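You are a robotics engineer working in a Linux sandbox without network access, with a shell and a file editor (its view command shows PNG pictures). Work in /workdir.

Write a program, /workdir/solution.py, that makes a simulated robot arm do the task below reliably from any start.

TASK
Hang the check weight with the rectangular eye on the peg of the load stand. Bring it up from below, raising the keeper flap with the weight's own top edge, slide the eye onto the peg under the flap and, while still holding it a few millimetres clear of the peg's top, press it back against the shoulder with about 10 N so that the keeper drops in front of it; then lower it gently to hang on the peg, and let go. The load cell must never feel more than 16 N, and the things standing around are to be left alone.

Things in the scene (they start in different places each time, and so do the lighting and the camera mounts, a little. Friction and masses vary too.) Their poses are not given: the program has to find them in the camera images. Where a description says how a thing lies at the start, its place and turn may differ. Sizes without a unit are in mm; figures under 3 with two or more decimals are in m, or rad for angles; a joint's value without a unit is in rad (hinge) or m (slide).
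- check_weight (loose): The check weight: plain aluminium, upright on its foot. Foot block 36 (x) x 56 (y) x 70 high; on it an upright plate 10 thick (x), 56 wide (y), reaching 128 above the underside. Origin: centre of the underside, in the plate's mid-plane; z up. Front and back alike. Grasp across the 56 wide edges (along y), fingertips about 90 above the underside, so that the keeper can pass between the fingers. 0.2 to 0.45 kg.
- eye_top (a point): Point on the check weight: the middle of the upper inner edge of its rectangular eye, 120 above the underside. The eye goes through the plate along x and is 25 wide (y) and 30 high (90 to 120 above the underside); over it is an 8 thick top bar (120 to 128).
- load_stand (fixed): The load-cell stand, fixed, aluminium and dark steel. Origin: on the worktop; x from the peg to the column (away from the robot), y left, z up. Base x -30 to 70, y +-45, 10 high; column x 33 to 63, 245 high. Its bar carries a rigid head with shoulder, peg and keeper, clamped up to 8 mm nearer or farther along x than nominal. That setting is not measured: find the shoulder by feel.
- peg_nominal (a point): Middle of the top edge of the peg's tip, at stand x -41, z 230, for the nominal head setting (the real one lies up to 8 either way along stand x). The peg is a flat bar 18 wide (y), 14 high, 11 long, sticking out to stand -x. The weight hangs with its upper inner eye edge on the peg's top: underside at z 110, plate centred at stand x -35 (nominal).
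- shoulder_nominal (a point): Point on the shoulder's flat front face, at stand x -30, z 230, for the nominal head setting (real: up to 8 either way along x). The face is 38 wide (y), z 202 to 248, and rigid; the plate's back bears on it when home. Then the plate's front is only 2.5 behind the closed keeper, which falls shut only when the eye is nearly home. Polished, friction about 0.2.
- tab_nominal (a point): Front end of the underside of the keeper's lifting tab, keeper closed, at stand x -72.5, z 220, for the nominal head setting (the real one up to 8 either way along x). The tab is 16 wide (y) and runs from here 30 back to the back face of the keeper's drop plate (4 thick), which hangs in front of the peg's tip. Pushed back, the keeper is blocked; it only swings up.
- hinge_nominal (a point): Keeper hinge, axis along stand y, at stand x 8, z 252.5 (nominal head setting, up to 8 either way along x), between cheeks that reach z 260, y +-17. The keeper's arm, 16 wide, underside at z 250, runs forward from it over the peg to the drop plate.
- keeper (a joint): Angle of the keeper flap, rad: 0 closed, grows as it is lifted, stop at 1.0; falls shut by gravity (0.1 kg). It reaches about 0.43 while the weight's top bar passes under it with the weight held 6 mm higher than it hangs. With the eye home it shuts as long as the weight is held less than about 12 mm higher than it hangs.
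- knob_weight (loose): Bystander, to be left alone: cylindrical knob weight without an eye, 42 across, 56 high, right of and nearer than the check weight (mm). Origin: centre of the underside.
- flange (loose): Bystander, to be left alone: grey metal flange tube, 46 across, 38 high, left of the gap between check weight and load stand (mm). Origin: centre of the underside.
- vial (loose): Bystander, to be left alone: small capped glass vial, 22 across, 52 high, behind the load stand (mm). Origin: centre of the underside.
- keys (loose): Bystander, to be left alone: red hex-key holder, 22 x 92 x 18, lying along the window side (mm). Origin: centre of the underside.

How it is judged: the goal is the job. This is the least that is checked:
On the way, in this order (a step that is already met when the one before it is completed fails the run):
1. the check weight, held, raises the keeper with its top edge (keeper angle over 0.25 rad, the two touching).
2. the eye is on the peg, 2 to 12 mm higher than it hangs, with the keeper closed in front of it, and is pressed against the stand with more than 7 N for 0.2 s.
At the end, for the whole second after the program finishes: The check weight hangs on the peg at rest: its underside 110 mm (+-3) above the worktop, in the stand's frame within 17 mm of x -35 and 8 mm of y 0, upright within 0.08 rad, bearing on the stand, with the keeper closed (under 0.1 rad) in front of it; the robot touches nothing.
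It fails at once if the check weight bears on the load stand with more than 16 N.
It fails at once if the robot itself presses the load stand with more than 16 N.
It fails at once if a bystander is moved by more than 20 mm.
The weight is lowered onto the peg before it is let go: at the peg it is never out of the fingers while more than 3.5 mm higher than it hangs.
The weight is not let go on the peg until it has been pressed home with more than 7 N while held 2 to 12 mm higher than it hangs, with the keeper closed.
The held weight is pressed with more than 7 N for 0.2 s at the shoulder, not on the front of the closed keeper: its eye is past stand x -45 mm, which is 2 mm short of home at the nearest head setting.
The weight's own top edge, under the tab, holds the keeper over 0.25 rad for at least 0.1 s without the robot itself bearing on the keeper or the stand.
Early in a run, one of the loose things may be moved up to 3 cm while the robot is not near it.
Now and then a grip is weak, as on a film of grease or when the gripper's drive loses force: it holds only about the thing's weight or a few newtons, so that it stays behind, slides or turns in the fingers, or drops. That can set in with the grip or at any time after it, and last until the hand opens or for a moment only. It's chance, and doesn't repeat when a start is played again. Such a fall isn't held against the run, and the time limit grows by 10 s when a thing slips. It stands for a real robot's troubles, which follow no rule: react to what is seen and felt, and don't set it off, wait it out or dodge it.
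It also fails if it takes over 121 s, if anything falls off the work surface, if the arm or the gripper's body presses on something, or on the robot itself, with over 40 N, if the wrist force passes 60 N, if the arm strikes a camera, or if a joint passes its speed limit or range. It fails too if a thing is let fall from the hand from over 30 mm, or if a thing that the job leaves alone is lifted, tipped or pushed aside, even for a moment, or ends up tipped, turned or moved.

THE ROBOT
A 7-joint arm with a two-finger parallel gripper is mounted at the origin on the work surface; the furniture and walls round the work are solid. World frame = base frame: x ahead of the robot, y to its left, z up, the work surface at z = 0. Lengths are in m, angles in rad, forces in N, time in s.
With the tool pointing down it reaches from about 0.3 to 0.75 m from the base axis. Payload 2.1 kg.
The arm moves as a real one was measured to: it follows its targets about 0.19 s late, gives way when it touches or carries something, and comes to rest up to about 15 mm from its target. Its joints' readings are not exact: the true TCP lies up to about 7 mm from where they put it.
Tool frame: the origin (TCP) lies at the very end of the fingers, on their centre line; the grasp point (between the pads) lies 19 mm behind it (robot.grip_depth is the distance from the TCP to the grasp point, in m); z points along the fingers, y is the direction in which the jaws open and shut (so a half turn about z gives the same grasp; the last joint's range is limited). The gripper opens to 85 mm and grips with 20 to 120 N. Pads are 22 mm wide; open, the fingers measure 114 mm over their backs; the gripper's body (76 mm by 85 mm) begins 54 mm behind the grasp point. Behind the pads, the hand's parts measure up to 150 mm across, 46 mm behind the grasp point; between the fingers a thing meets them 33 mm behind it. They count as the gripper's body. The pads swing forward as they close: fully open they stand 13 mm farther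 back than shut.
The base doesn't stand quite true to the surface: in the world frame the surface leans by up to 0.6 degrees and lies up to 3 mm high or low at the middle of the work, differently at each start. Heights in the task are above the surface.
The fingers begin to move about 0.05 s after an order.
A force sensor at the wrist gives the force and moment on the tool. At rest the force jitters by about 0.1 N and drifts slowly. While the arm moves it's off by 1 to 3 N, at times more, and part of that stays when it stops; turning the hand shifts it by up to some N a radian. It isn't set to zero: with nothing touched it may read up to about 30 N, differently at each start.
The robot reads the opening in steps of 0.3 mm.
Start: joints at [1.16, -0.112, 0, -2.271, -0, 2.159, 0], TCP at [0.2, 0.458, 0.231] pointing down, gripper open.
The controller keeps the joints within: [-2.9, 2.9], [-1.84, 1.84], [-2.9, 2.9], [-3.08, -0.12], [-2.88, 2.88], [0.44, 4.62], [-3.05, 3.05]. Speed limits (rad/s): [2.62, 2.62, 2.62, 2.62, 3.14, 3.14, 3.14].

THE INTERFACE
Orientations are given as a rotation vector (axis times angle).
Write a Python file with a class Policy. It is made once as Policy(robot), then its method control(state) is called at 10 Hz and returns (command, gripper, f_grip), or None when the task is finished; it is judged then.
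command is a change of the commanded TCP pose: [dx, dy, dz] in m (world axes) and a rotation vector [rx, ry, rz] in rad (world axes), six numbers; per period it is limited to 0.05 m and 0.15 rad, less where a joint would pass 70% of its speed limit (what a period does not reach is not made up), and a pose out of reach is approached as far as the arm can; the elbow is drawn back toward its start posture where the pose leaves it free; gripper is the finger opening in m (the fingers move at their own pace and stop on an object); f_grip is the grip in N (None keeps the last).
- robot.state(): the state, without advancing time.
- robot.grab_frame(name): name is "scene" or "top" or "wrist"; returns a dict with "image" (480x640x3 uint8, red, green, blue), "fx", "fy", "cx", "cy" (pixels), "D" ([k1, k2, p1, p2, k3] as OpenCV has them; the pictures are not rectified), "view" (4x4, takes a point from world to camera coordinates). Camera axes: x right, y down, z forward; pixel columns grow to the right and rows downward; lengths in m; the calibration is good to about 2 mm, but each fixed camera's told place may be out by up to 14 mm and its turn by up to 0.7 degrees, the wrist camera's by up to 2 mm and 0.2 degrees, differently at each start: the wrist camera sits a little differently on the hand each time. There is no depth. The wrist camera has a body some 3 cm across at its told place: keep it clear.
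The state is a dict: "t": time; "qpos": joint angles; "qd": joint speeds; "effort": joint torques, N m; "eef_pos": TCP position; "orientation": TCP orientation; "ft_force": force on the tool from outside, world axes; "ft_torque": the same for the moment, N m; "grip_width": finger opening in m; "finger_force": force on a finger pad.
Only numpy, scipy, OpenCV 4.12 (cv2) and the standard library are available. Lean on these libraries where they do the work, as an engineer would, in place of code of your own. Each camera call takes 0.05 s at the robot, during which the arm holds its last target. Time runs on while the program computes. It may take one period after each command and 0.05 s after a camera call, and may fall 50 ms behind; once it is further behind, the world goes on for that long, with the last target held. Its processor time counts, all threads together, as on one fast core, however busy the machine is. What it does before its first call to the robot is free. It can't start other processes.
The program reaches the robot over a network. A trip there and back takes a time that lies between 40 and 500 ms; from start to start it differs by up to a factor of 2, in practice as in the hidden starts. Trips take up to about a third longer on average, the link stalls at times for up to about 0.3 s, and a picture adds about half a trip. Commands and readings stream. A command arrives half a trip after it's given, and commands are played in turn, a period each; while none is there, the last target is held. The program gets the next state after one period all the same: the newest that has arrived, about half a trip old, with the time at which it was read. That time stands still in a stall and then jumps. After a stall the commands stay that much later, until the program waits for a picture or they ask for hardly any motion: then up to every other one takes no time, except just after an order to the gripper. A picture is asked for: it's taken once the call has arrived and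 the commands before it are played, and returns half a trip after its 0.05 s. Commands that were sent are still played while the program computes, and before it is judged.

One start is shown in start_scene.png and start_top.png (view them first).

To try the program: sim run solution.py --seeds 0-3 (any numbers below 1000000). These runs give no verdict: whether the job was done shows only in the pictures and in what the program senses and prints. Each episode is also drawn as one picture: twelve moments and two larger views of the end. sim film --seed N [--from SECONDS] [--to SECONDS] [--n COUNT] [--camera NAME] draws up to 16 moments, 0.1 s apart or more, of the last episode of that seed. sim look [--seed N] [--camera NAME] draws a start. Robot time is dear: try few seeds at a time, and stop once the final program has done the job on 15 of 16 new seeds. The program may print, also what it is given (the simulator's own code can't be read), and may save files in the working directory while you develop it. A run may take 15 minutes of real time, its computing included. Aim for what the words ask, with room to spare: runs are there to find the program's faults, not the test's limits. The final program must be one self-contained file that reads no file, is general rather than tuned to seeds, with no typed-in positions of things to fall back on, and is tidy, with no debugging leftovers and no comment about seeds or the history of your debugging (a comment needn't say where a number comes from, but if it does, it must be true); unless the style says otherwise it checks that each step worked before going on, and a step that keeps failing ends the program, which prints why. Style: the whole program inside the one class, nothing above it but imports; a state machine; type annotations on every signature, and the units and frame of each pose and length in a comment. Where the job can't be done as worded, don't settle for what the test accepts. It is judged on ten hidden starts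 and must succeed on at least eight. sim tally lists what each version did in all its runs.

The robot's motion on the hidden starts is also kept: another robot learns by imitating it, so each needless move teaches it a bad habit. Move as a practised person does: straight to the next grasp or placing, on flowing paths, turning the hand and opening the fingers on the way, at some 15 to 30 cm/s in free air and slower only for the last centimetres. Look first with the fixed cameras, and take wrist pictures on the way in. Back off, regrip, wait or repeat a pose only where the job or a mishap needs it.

View /workdir/start_scene.png

View /workdir/start_top.png

```bash
cd /workdir; ls -la; sim --help; sim run --help; sim film --help; sim look --help; nproc; python3 -V
```

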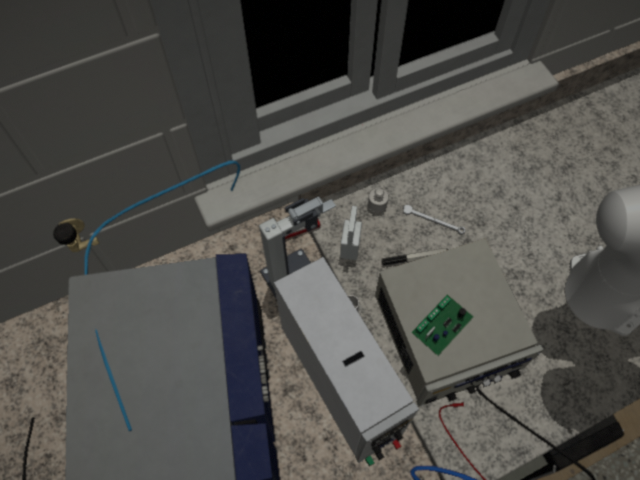

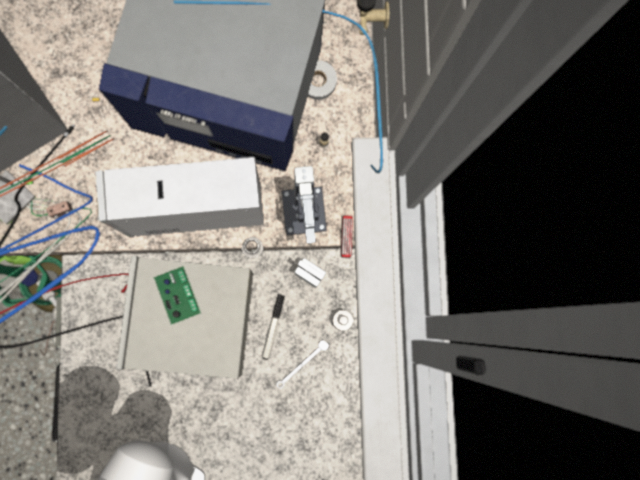

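```text
total 824
drwxr-xr-x  3 agent agent   4096 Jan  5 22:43 .
drwxr-xr-x 23 root  root    4096 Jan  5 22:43 ..
drwxr-xr-x  2 agent agent   4096 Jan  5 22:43 pics
-rw-r--r--  1 agent agent 355510 Jan  1  1970 start_scene.png
-rw-r--r--  1 agent agent 474318 Jan  1  1970 start_top.png
usage: sim [-h] {run,look,film,tally} ...

positional arguments:
  {run,look,film,tally}

options:
  -h, --help            show this help message and exit
usage: sim run [-h] [--seeds SEEDS] [--film] program

positional arguments:
  program

options:
  -h, --help     show this help message and exit
  --seeds SEEDS
  --film
usage: sim film [-h] [--seed SEED] [--from START] [--to STOP] [--n N]
                [--camera CAMERA]

options:
  -h, --help       show this help message and exit
  --seed SEED
  --from START
  --to STOP
  --n N
  --camera CAMERA
usage: sim look [-h] [--seed SEED] [--camera CAMERA]

options:
  -h, --help       show this help message and exit
  --seed SEED
  --camera CAMERA
4
Python 3.13.15
```

```bash
cd /workdir; mkdir -p data; cat > probe.py <<'E'
import numpy as np, pickle, time, os
class Policy:
    def __init__(s, robot):
        s.r=robot
    def control(s, st):
        d={n:s.r.grab_frame(n) for n in ("scene","top","wrist")}
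        d['state']=st
        k=len([f for f in os.listdir('data') if f.startswith('p')])
        pickle.dump(d,open(f'data/p{k}_{int(time.time()*1000)%100000}.pkl','wb'))
        np.set_printoptions(precision=4,suppress=True)
        print(st, s.r.grip_depth, [a for a in dir(s.r) if not a.startswith('_')])
        for n in ("scene","top","wrist"):
            print(n,{k:v for k,v in d[n].items() if k not in('image','view')}); print(np.linalg.inv(d[n]['view']))
        return None
E
sim run probe.py --seeds 0-1; ls data pics; sim look --seed 2; sim look --seed 2 --camera wrist; sim tally
```

```text
seed 0: ran (2.72 s)
  peaks (forces smoothed over 0.04 s; joint_speed as a share of its limit): {'wrist_N': 0.04, 'joint_speed': 0.0}
  printed:
    {'t': 0.0, 'qpos': array([ 1.16  , -0.108 ,  0.    , -2.2711,  0.    ,  2.1589,  0.    ]), 'qd': array([-0.001 , -0.0004, -0.0005,  0.0002,  0.0006,  0.0012,  0.    ]), 'effort': array([ -0.0762, -27.375 ,  -0.1765,  23.1843,   0.6589,   2.4861,
             0.054 ]), 'eef_pos': array([0.1994, 0.4579, 0.2294]), 'orientation': array([ 2.6259,  1.7204, -0.0054]), 'ft_force': array([  3.7549,   7.2023, -12.0629]), 'ft_torque': array([ 0.169 , -0.2245, -0.0838]), 'finger_force': 0.0, 'grip_width': 0.08526} 0.0187 ['MotionError', 'grab_frame', 'grip_depth', 'state']
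    scene {'fx': 640.2829807752162, 'fy': 640.2829807752162, 'cx': 330.72496072802943, 'cy': 231.60813936453548, 'D': array([-0.0673,  0.    ,  0.    ,  0.    ,  0.    ])}
    [[-0.8777  0.4216 -0.2278  0.6974]
     [ 0.4792  0.7731 -0.4156  0.172 ]
     [ 0.0009 -0.474  -0.8805  1.1904]
     [ 0.      0.      0.      1.    ]]
    top {'fx': 691.1064089324603, 'fy': 691.1064089324603, 'cx': 308.44372789668506, 'cy': 240.34101168728594, 'D': array([0.0754, 0.    , 0.    , 0.    , 0.    ])}
    [[-0.003  -0.9936  0.1126  0.3268]
     [-1.      0.0035  0.0039 -0.2897]
     [-0.0043 -0.1126 -0.9936  1.4745]
     [ 0.      0.      0.      1.    ]]
    wrist {'fx': 363.9392752696311, 'fy': 363.9392752696311, 'cx': 322.42600505068407, 'cy': 237.14865534767486, 'D': array([0.0094, 0.    , 0.    , 0.    , 0.    ])}
    [[-0.9171  0.3816  0.1154  0.1504]
     [ 0.3987  0.8782  0.2642  0.3985]
     [-0.0005  0.2883 -0.9575  0.3731]
     [ 0.      0.      0.      1.    ]]
seed 1: ran (2.62 s)
  peaks (forces smoothed over 0.04 s; joint_speed as a share of its limit): {'wrist_N': 0.04, 'joint_speed': 0.0}
  printed:
    {'t': 0.0, 'qpos': array([ 1.16  , -0.108 ,  0.    , -2.2711,  0.    ,  2.1589, -0.    ]), 'qd': array([-0.0008,  0.0003,  0.0011,  0.0009,  0.0006,  0.0008,  0.0006]), 'effort': array([ -0.2143, -27.1366,  -0.3258,  23.2775,   0.6719,   2.5092,
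             0.0535]), 'eef_pos': array([0.1994, 0.4579, 0.2294]), 'orientation': array([ 2.6259,  1.7204, -0.0054]), 'ft_force': array([ 1.0685, -6.8765, -3.1109]), 'ft_torque': array([-0.0714,  0.0185, -0.0859]), 'finger_force': 0.0, 'grip_width': 0.08526} 0.0187 ['MotionError', 'grab_frame', 'grip_depth', 'state']
    scene {'fx': 640.2829807752162, 'fy': 640.2829807752162, 'cx': 330.72496072802943, 'cy': 231.60813936453548, 'D': array([-0.0673,  0.    ,  0.    ,  0.    ,  0.    ])}
    [[-0.9054  0.3732 -0.2023  0.7266]
     [ 0.4245  0.8041 -0.4162  0.2   ]
     [ 0.0073 -0.4627 -0.8865  1.1776]
     [ 0.      0.      0.      1.    ]]
    top {'fx': 691.1064089324603, 'fy': 691.1064089324603, 'cx': 308.44372789668506, 'cy': 240.34101168728594, 'D': array([0.0754, 0.    , 0.    , 0.    , 0.    ])}
    [[-0.019  -0.9966  0.0808  0.3285]
     [-0.9998  0.0189 -0.0019 -0.2884]
     [ 0.0003 -0.0808 -0.9967  1.4619]
     [ 0.      0.      0.      1.    ]]
    wrist {'fx': 363.9392752696311, 'fy': 363.9392752696311, 'cx': 322.42600505068407, 'cy': 237.14865534767486, 'D': array([0.0094, 0.    , 0.    , 0.    , 0.    ])}
    [[-0.9171  0.3816  0.1154  0.1504]
     [ 0.3987  0.8782  0.2642  0.3985]
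     [-0.0005  0.2883 -0.9575  0.3731]
     [ 0.      0.      0.      1.    ]]
2 run
data:
p0_20464.pkl
p1_20586.pkl

pics:
picture: /workdir/pics/look_1.png
picture: /workdir/pics/look_2.png
version 1, probe.py: 2 runs, on seeds 0-1; peak wrist force 0 N, highest fall 0 mm, largest shift of a thing to be left alone 0 mm
The program as it stands hasn't run.
```

```bash
cd /workdir; sed -i 's/^        print(st.*//; s/^            print(n,.*/            pass/' probe.py; sim run probe.py --seeds 2-9 | grep -v peaks; ls data; cat > v.py <<'E'
import pickle,glob,cv2,numpy as np
fs=sorted(glob.glob('data/p*.pkl'),key=lambda f:__import__('os').path.getmtime(f))
for cam in('top','scene'):
    T=[]
    for f in fs:
        d=pickle.load(open(f,'rb'))[cam]
        p=d['view']@np.array([.33,-.3,.1,1]); 
        p=d['view']@np.array([.47,-.3,.1,1]); u=int(d['fx']*p[0]/p[2]+d['cx']);v=int(d['fy']*p[1]/p[2]+d['cy'])
        c=d['image'][v-100:v+100,u-80:u+80,::-1]
        T.append(cv2.resize(c,None,fx=2.5,fy=2.5,interpolation=cv2.INTER_CUBIC))
    cv2.imwrite(f'pics/m_{cam}.png',np.vstack([np.hstack(T[:5]),np.hstack(T[5:10])]))
E
python3 v.py
```

View /workdir/pics/m_top.png

View /workdir/pics/m_scene.png

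View /workdir/pics/look_2.png

View /workdir/pics/look_1.png

```text
seed 2: ran (3.0 s)
seed 3: ran (2.68 s)
seed 4: ran (2.63 s)
seed 5: ran (2.58 s)
seed 6: ran (2.71 s)
seed 7: ran (2.92 s)
seed 8: ran (2.87 s)
seed 9: ran (2.54 s)
8 run
p0_20464.pkl
p1_20586.pkl
p2_40052.pkl
p3_40374.pkl
p4_40881.pkl
p5_40954.pkl
p6_47402.pkl
p7_47873.pkl
p8_49116.pkl
p9_49234.pkl
```

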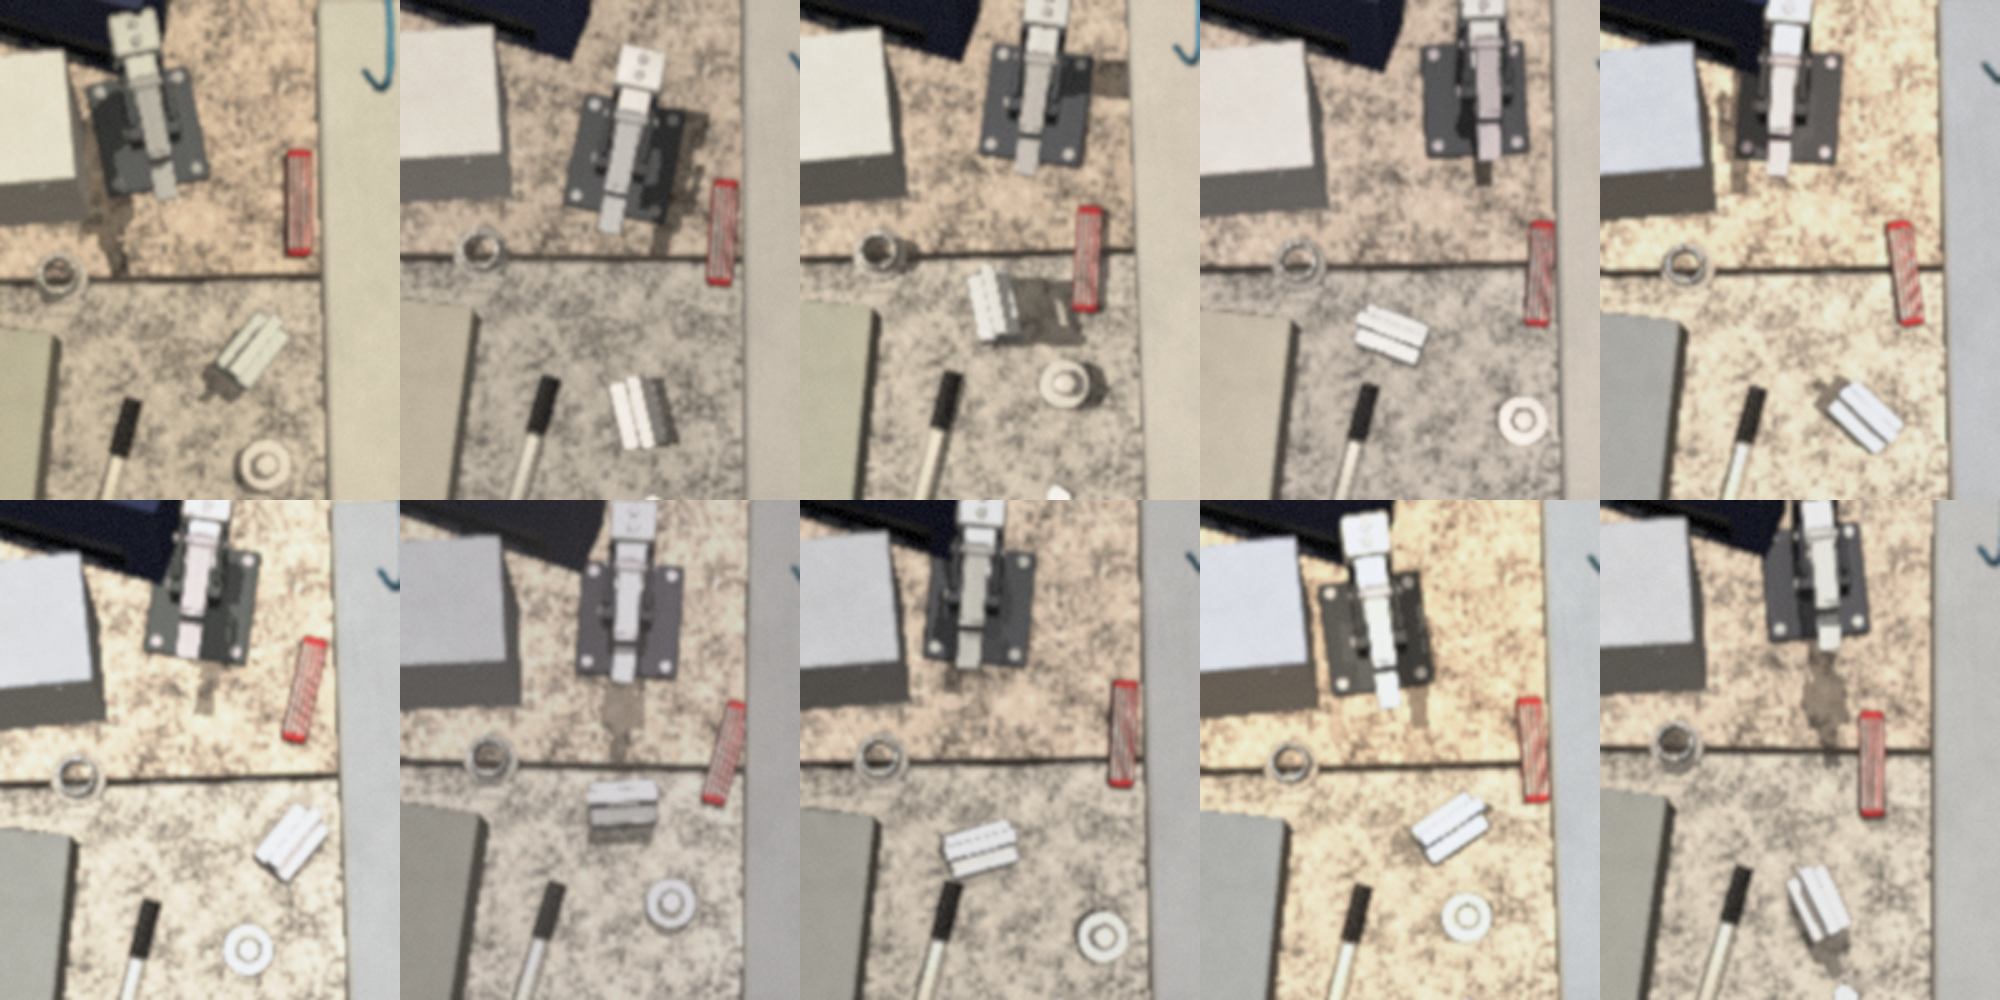

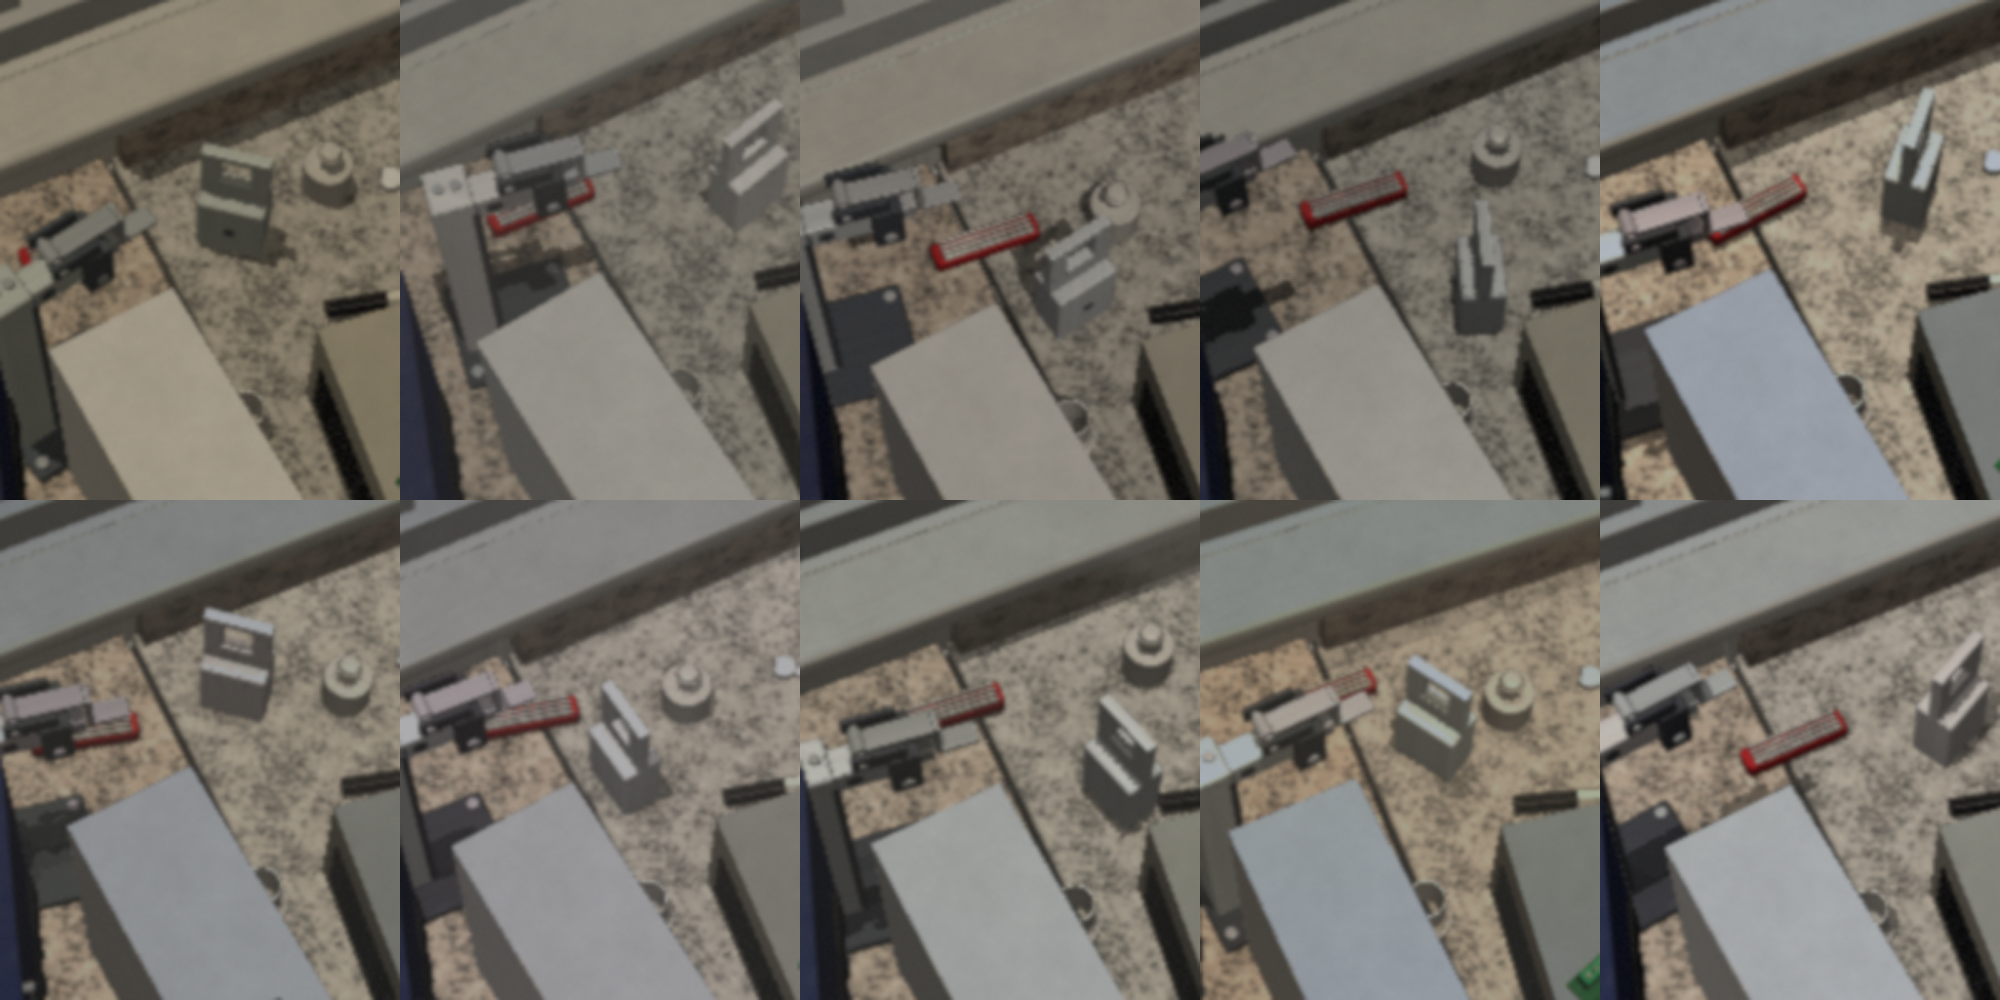

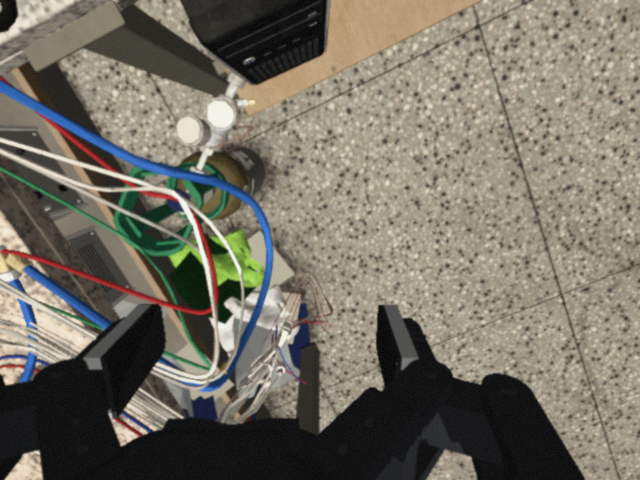

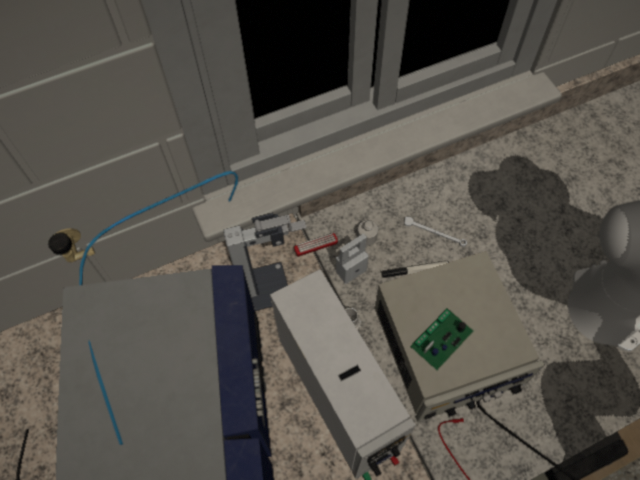

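```bash
cd /workdir; cat > v2.py <<'E'
import pickle,glob,cv2,numpy as np
d=pickle.load(open(glob.glob('data/p4*')[0],'rb'))
a=cv2.resize(d['top']['image'][100:400,90:450,::-1],None,fx=3,fy=3,interpolation=cv2.INTER_CUBIC)
b=cv2.resize(d['scene']['image'][130:430,190:560,::-1],None,fx=3,fy=3,interpolation=cv2.INTER_CUBIC)
cv2.imwrite('pics/a.png',a);cv2.imwrite('pics/b.png',b)
E
python3 v2.py
```

View /workdir/pics/a.png

View /workdir/pics/b.png

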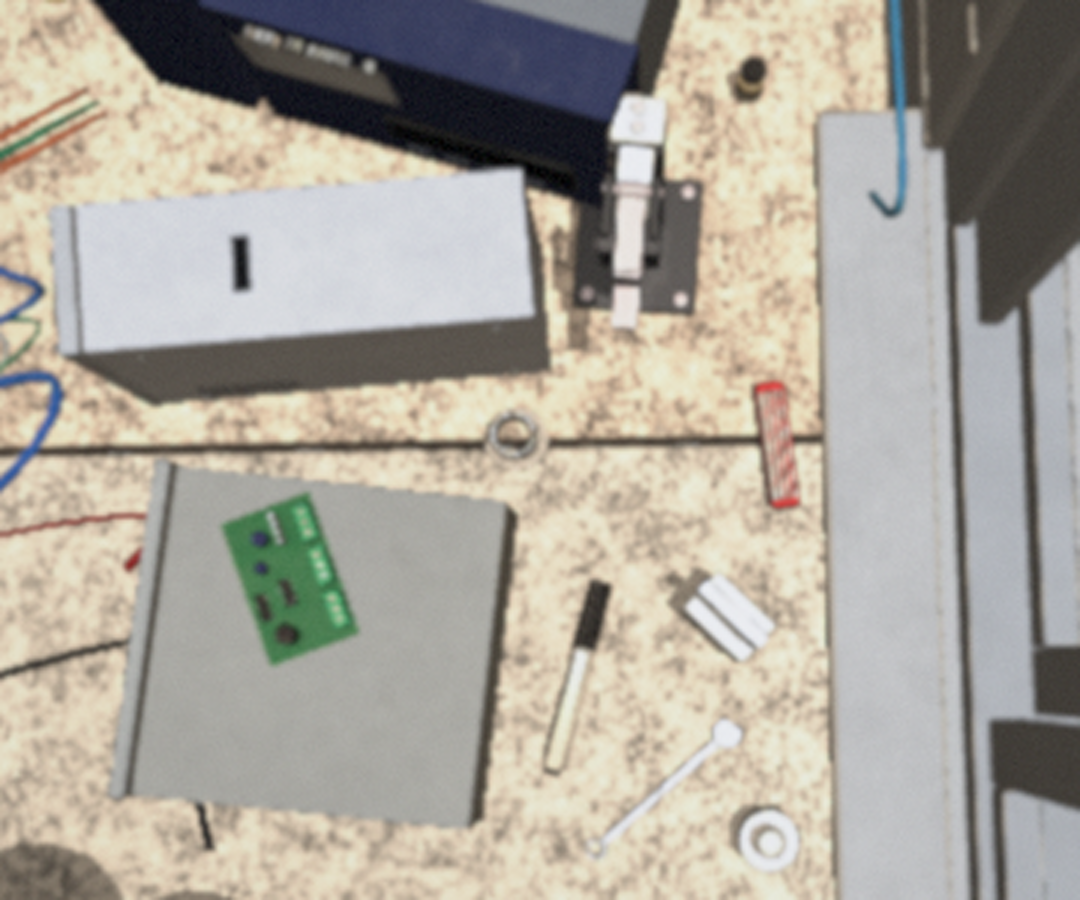

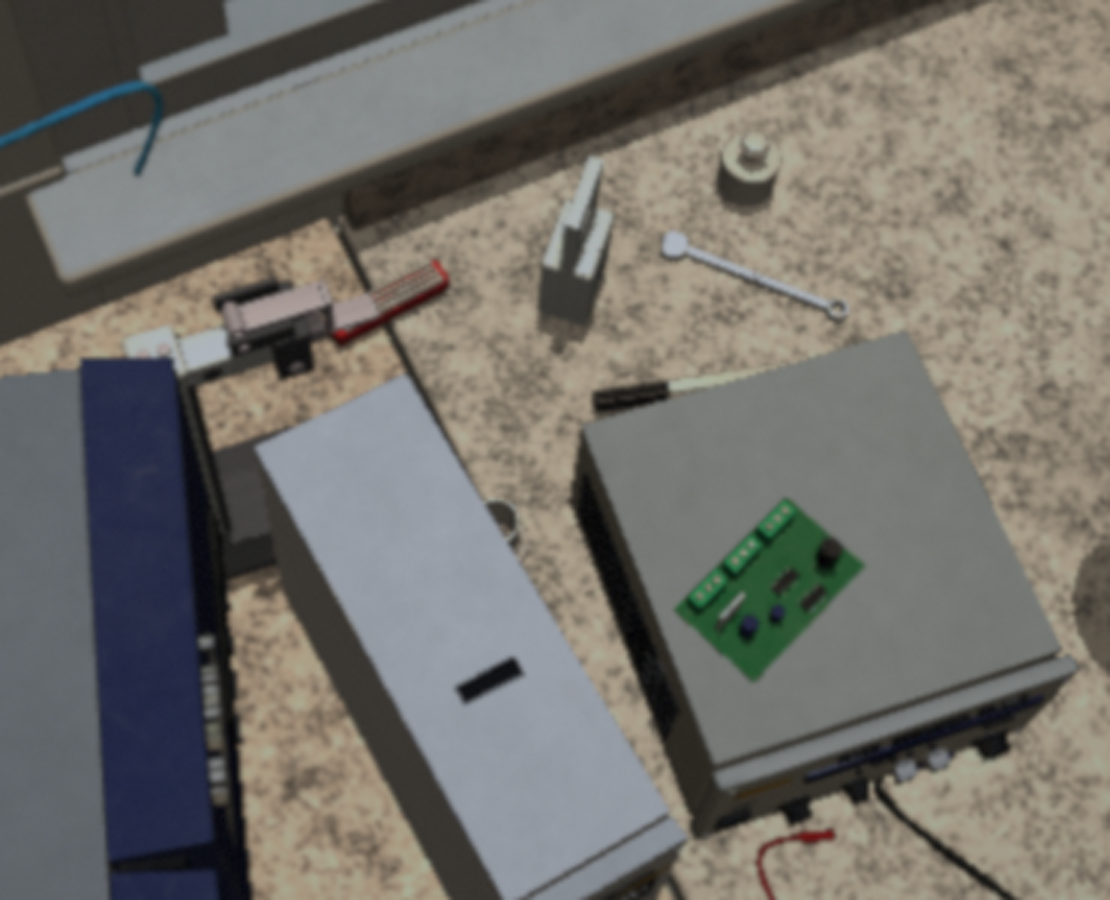

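```bash
cd /workdir; cat > geo.py <<'E'
import pickle,glob,cv2,numpy as np
np.set_printoptions(precision=4,suppress=True,linewidth=170)
def K(f): return np.array([[f['fx'],0,f['cx']],[0,f['fy'],f['cy']],[0,0,1]])
def ray(f,uv):
    p=cv2.undistortPoints(np.array([[uv]],float),K(f),f['D'])[0,0]
    T=np.linalg.inv(f['view']); d=T[:3,:3]@np.r_[p,1]
    return T[:3,3],d/np.linalg.norm(d)
def tri(rs):
    A=sum(np.eye(3)-np.outer(d,d) for o,d in rs); b=sum((np.eye(3)-np.outer(d,d))@o for o,d in rs)
    p=np.linalg.solve(A,b); return p,[round(float(np.linalg.norm(np.cross(p-o,d))),4) for o,d in rs]
E
cat > t.py <<'E'
from geo import *
d=pickle.load(open(glob.glob('data/p4*')[0],'rb'))
for n,a,b in [('white1',(522,168),(257,447)),('white2',(533,316),(408,376)),('beige1',(507,503),(584,425)),('beige2',(472,826),(905,332)),('beige3',(112,795),(1073,660)),('sill',(820,114),(68,280)),('sillback',(920,112),(28,197)),('blue',(636,42),(172,360)),('tab',(624,326),(372,305)),('col',(640,118),(152,348)),('wt',(733,615),(582,192)),('knob',(769,843),(755,146))]:
    print(n,*tri([ray(d['top'],(90+a[0]/3,100+a[1]/3)),ray(d['scene'],(190+b[0]/3,130+b[1]/3))]))
E
python3 t.py
```

```text
white1 [ 0.6131 -0.2249  0.2355] [0.003, 0.003]
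white2 [ 0.5208 -0.2302  0.2356] [0.0034, 0.0034]
beige1 [ 0.4159 -0.2046  0.1286] [0.0038, 0.0038]
beige2 [ 0.2076 -0.1786  0.1326] [0.0023, 0.0023]
beige3 [0.2347 0.0469 0.1465] [0.0027, 0.0027]
sill [ 0.6681 -0.4174  0.1467] [0.0047, 0.0047]
sillback [ 0.6697 -0.4845  0.1459] [0.0068, 0.0068]
blue [ 0.6572 -0.2847  0.2816] [0.0194, 0.0194]
tab [ 0.517  -0.2862  0.2202] [0.0048, 0.0048]
col [ 0.6427 -0.2994  0.2431] [0.0053, 0.0053]
wt [ 0.341  -0.3521  0.1289] [0.0063, 0.0063]
knob [ 0.1893 -0.3738  0.0581] [0.006, 0.006]
```

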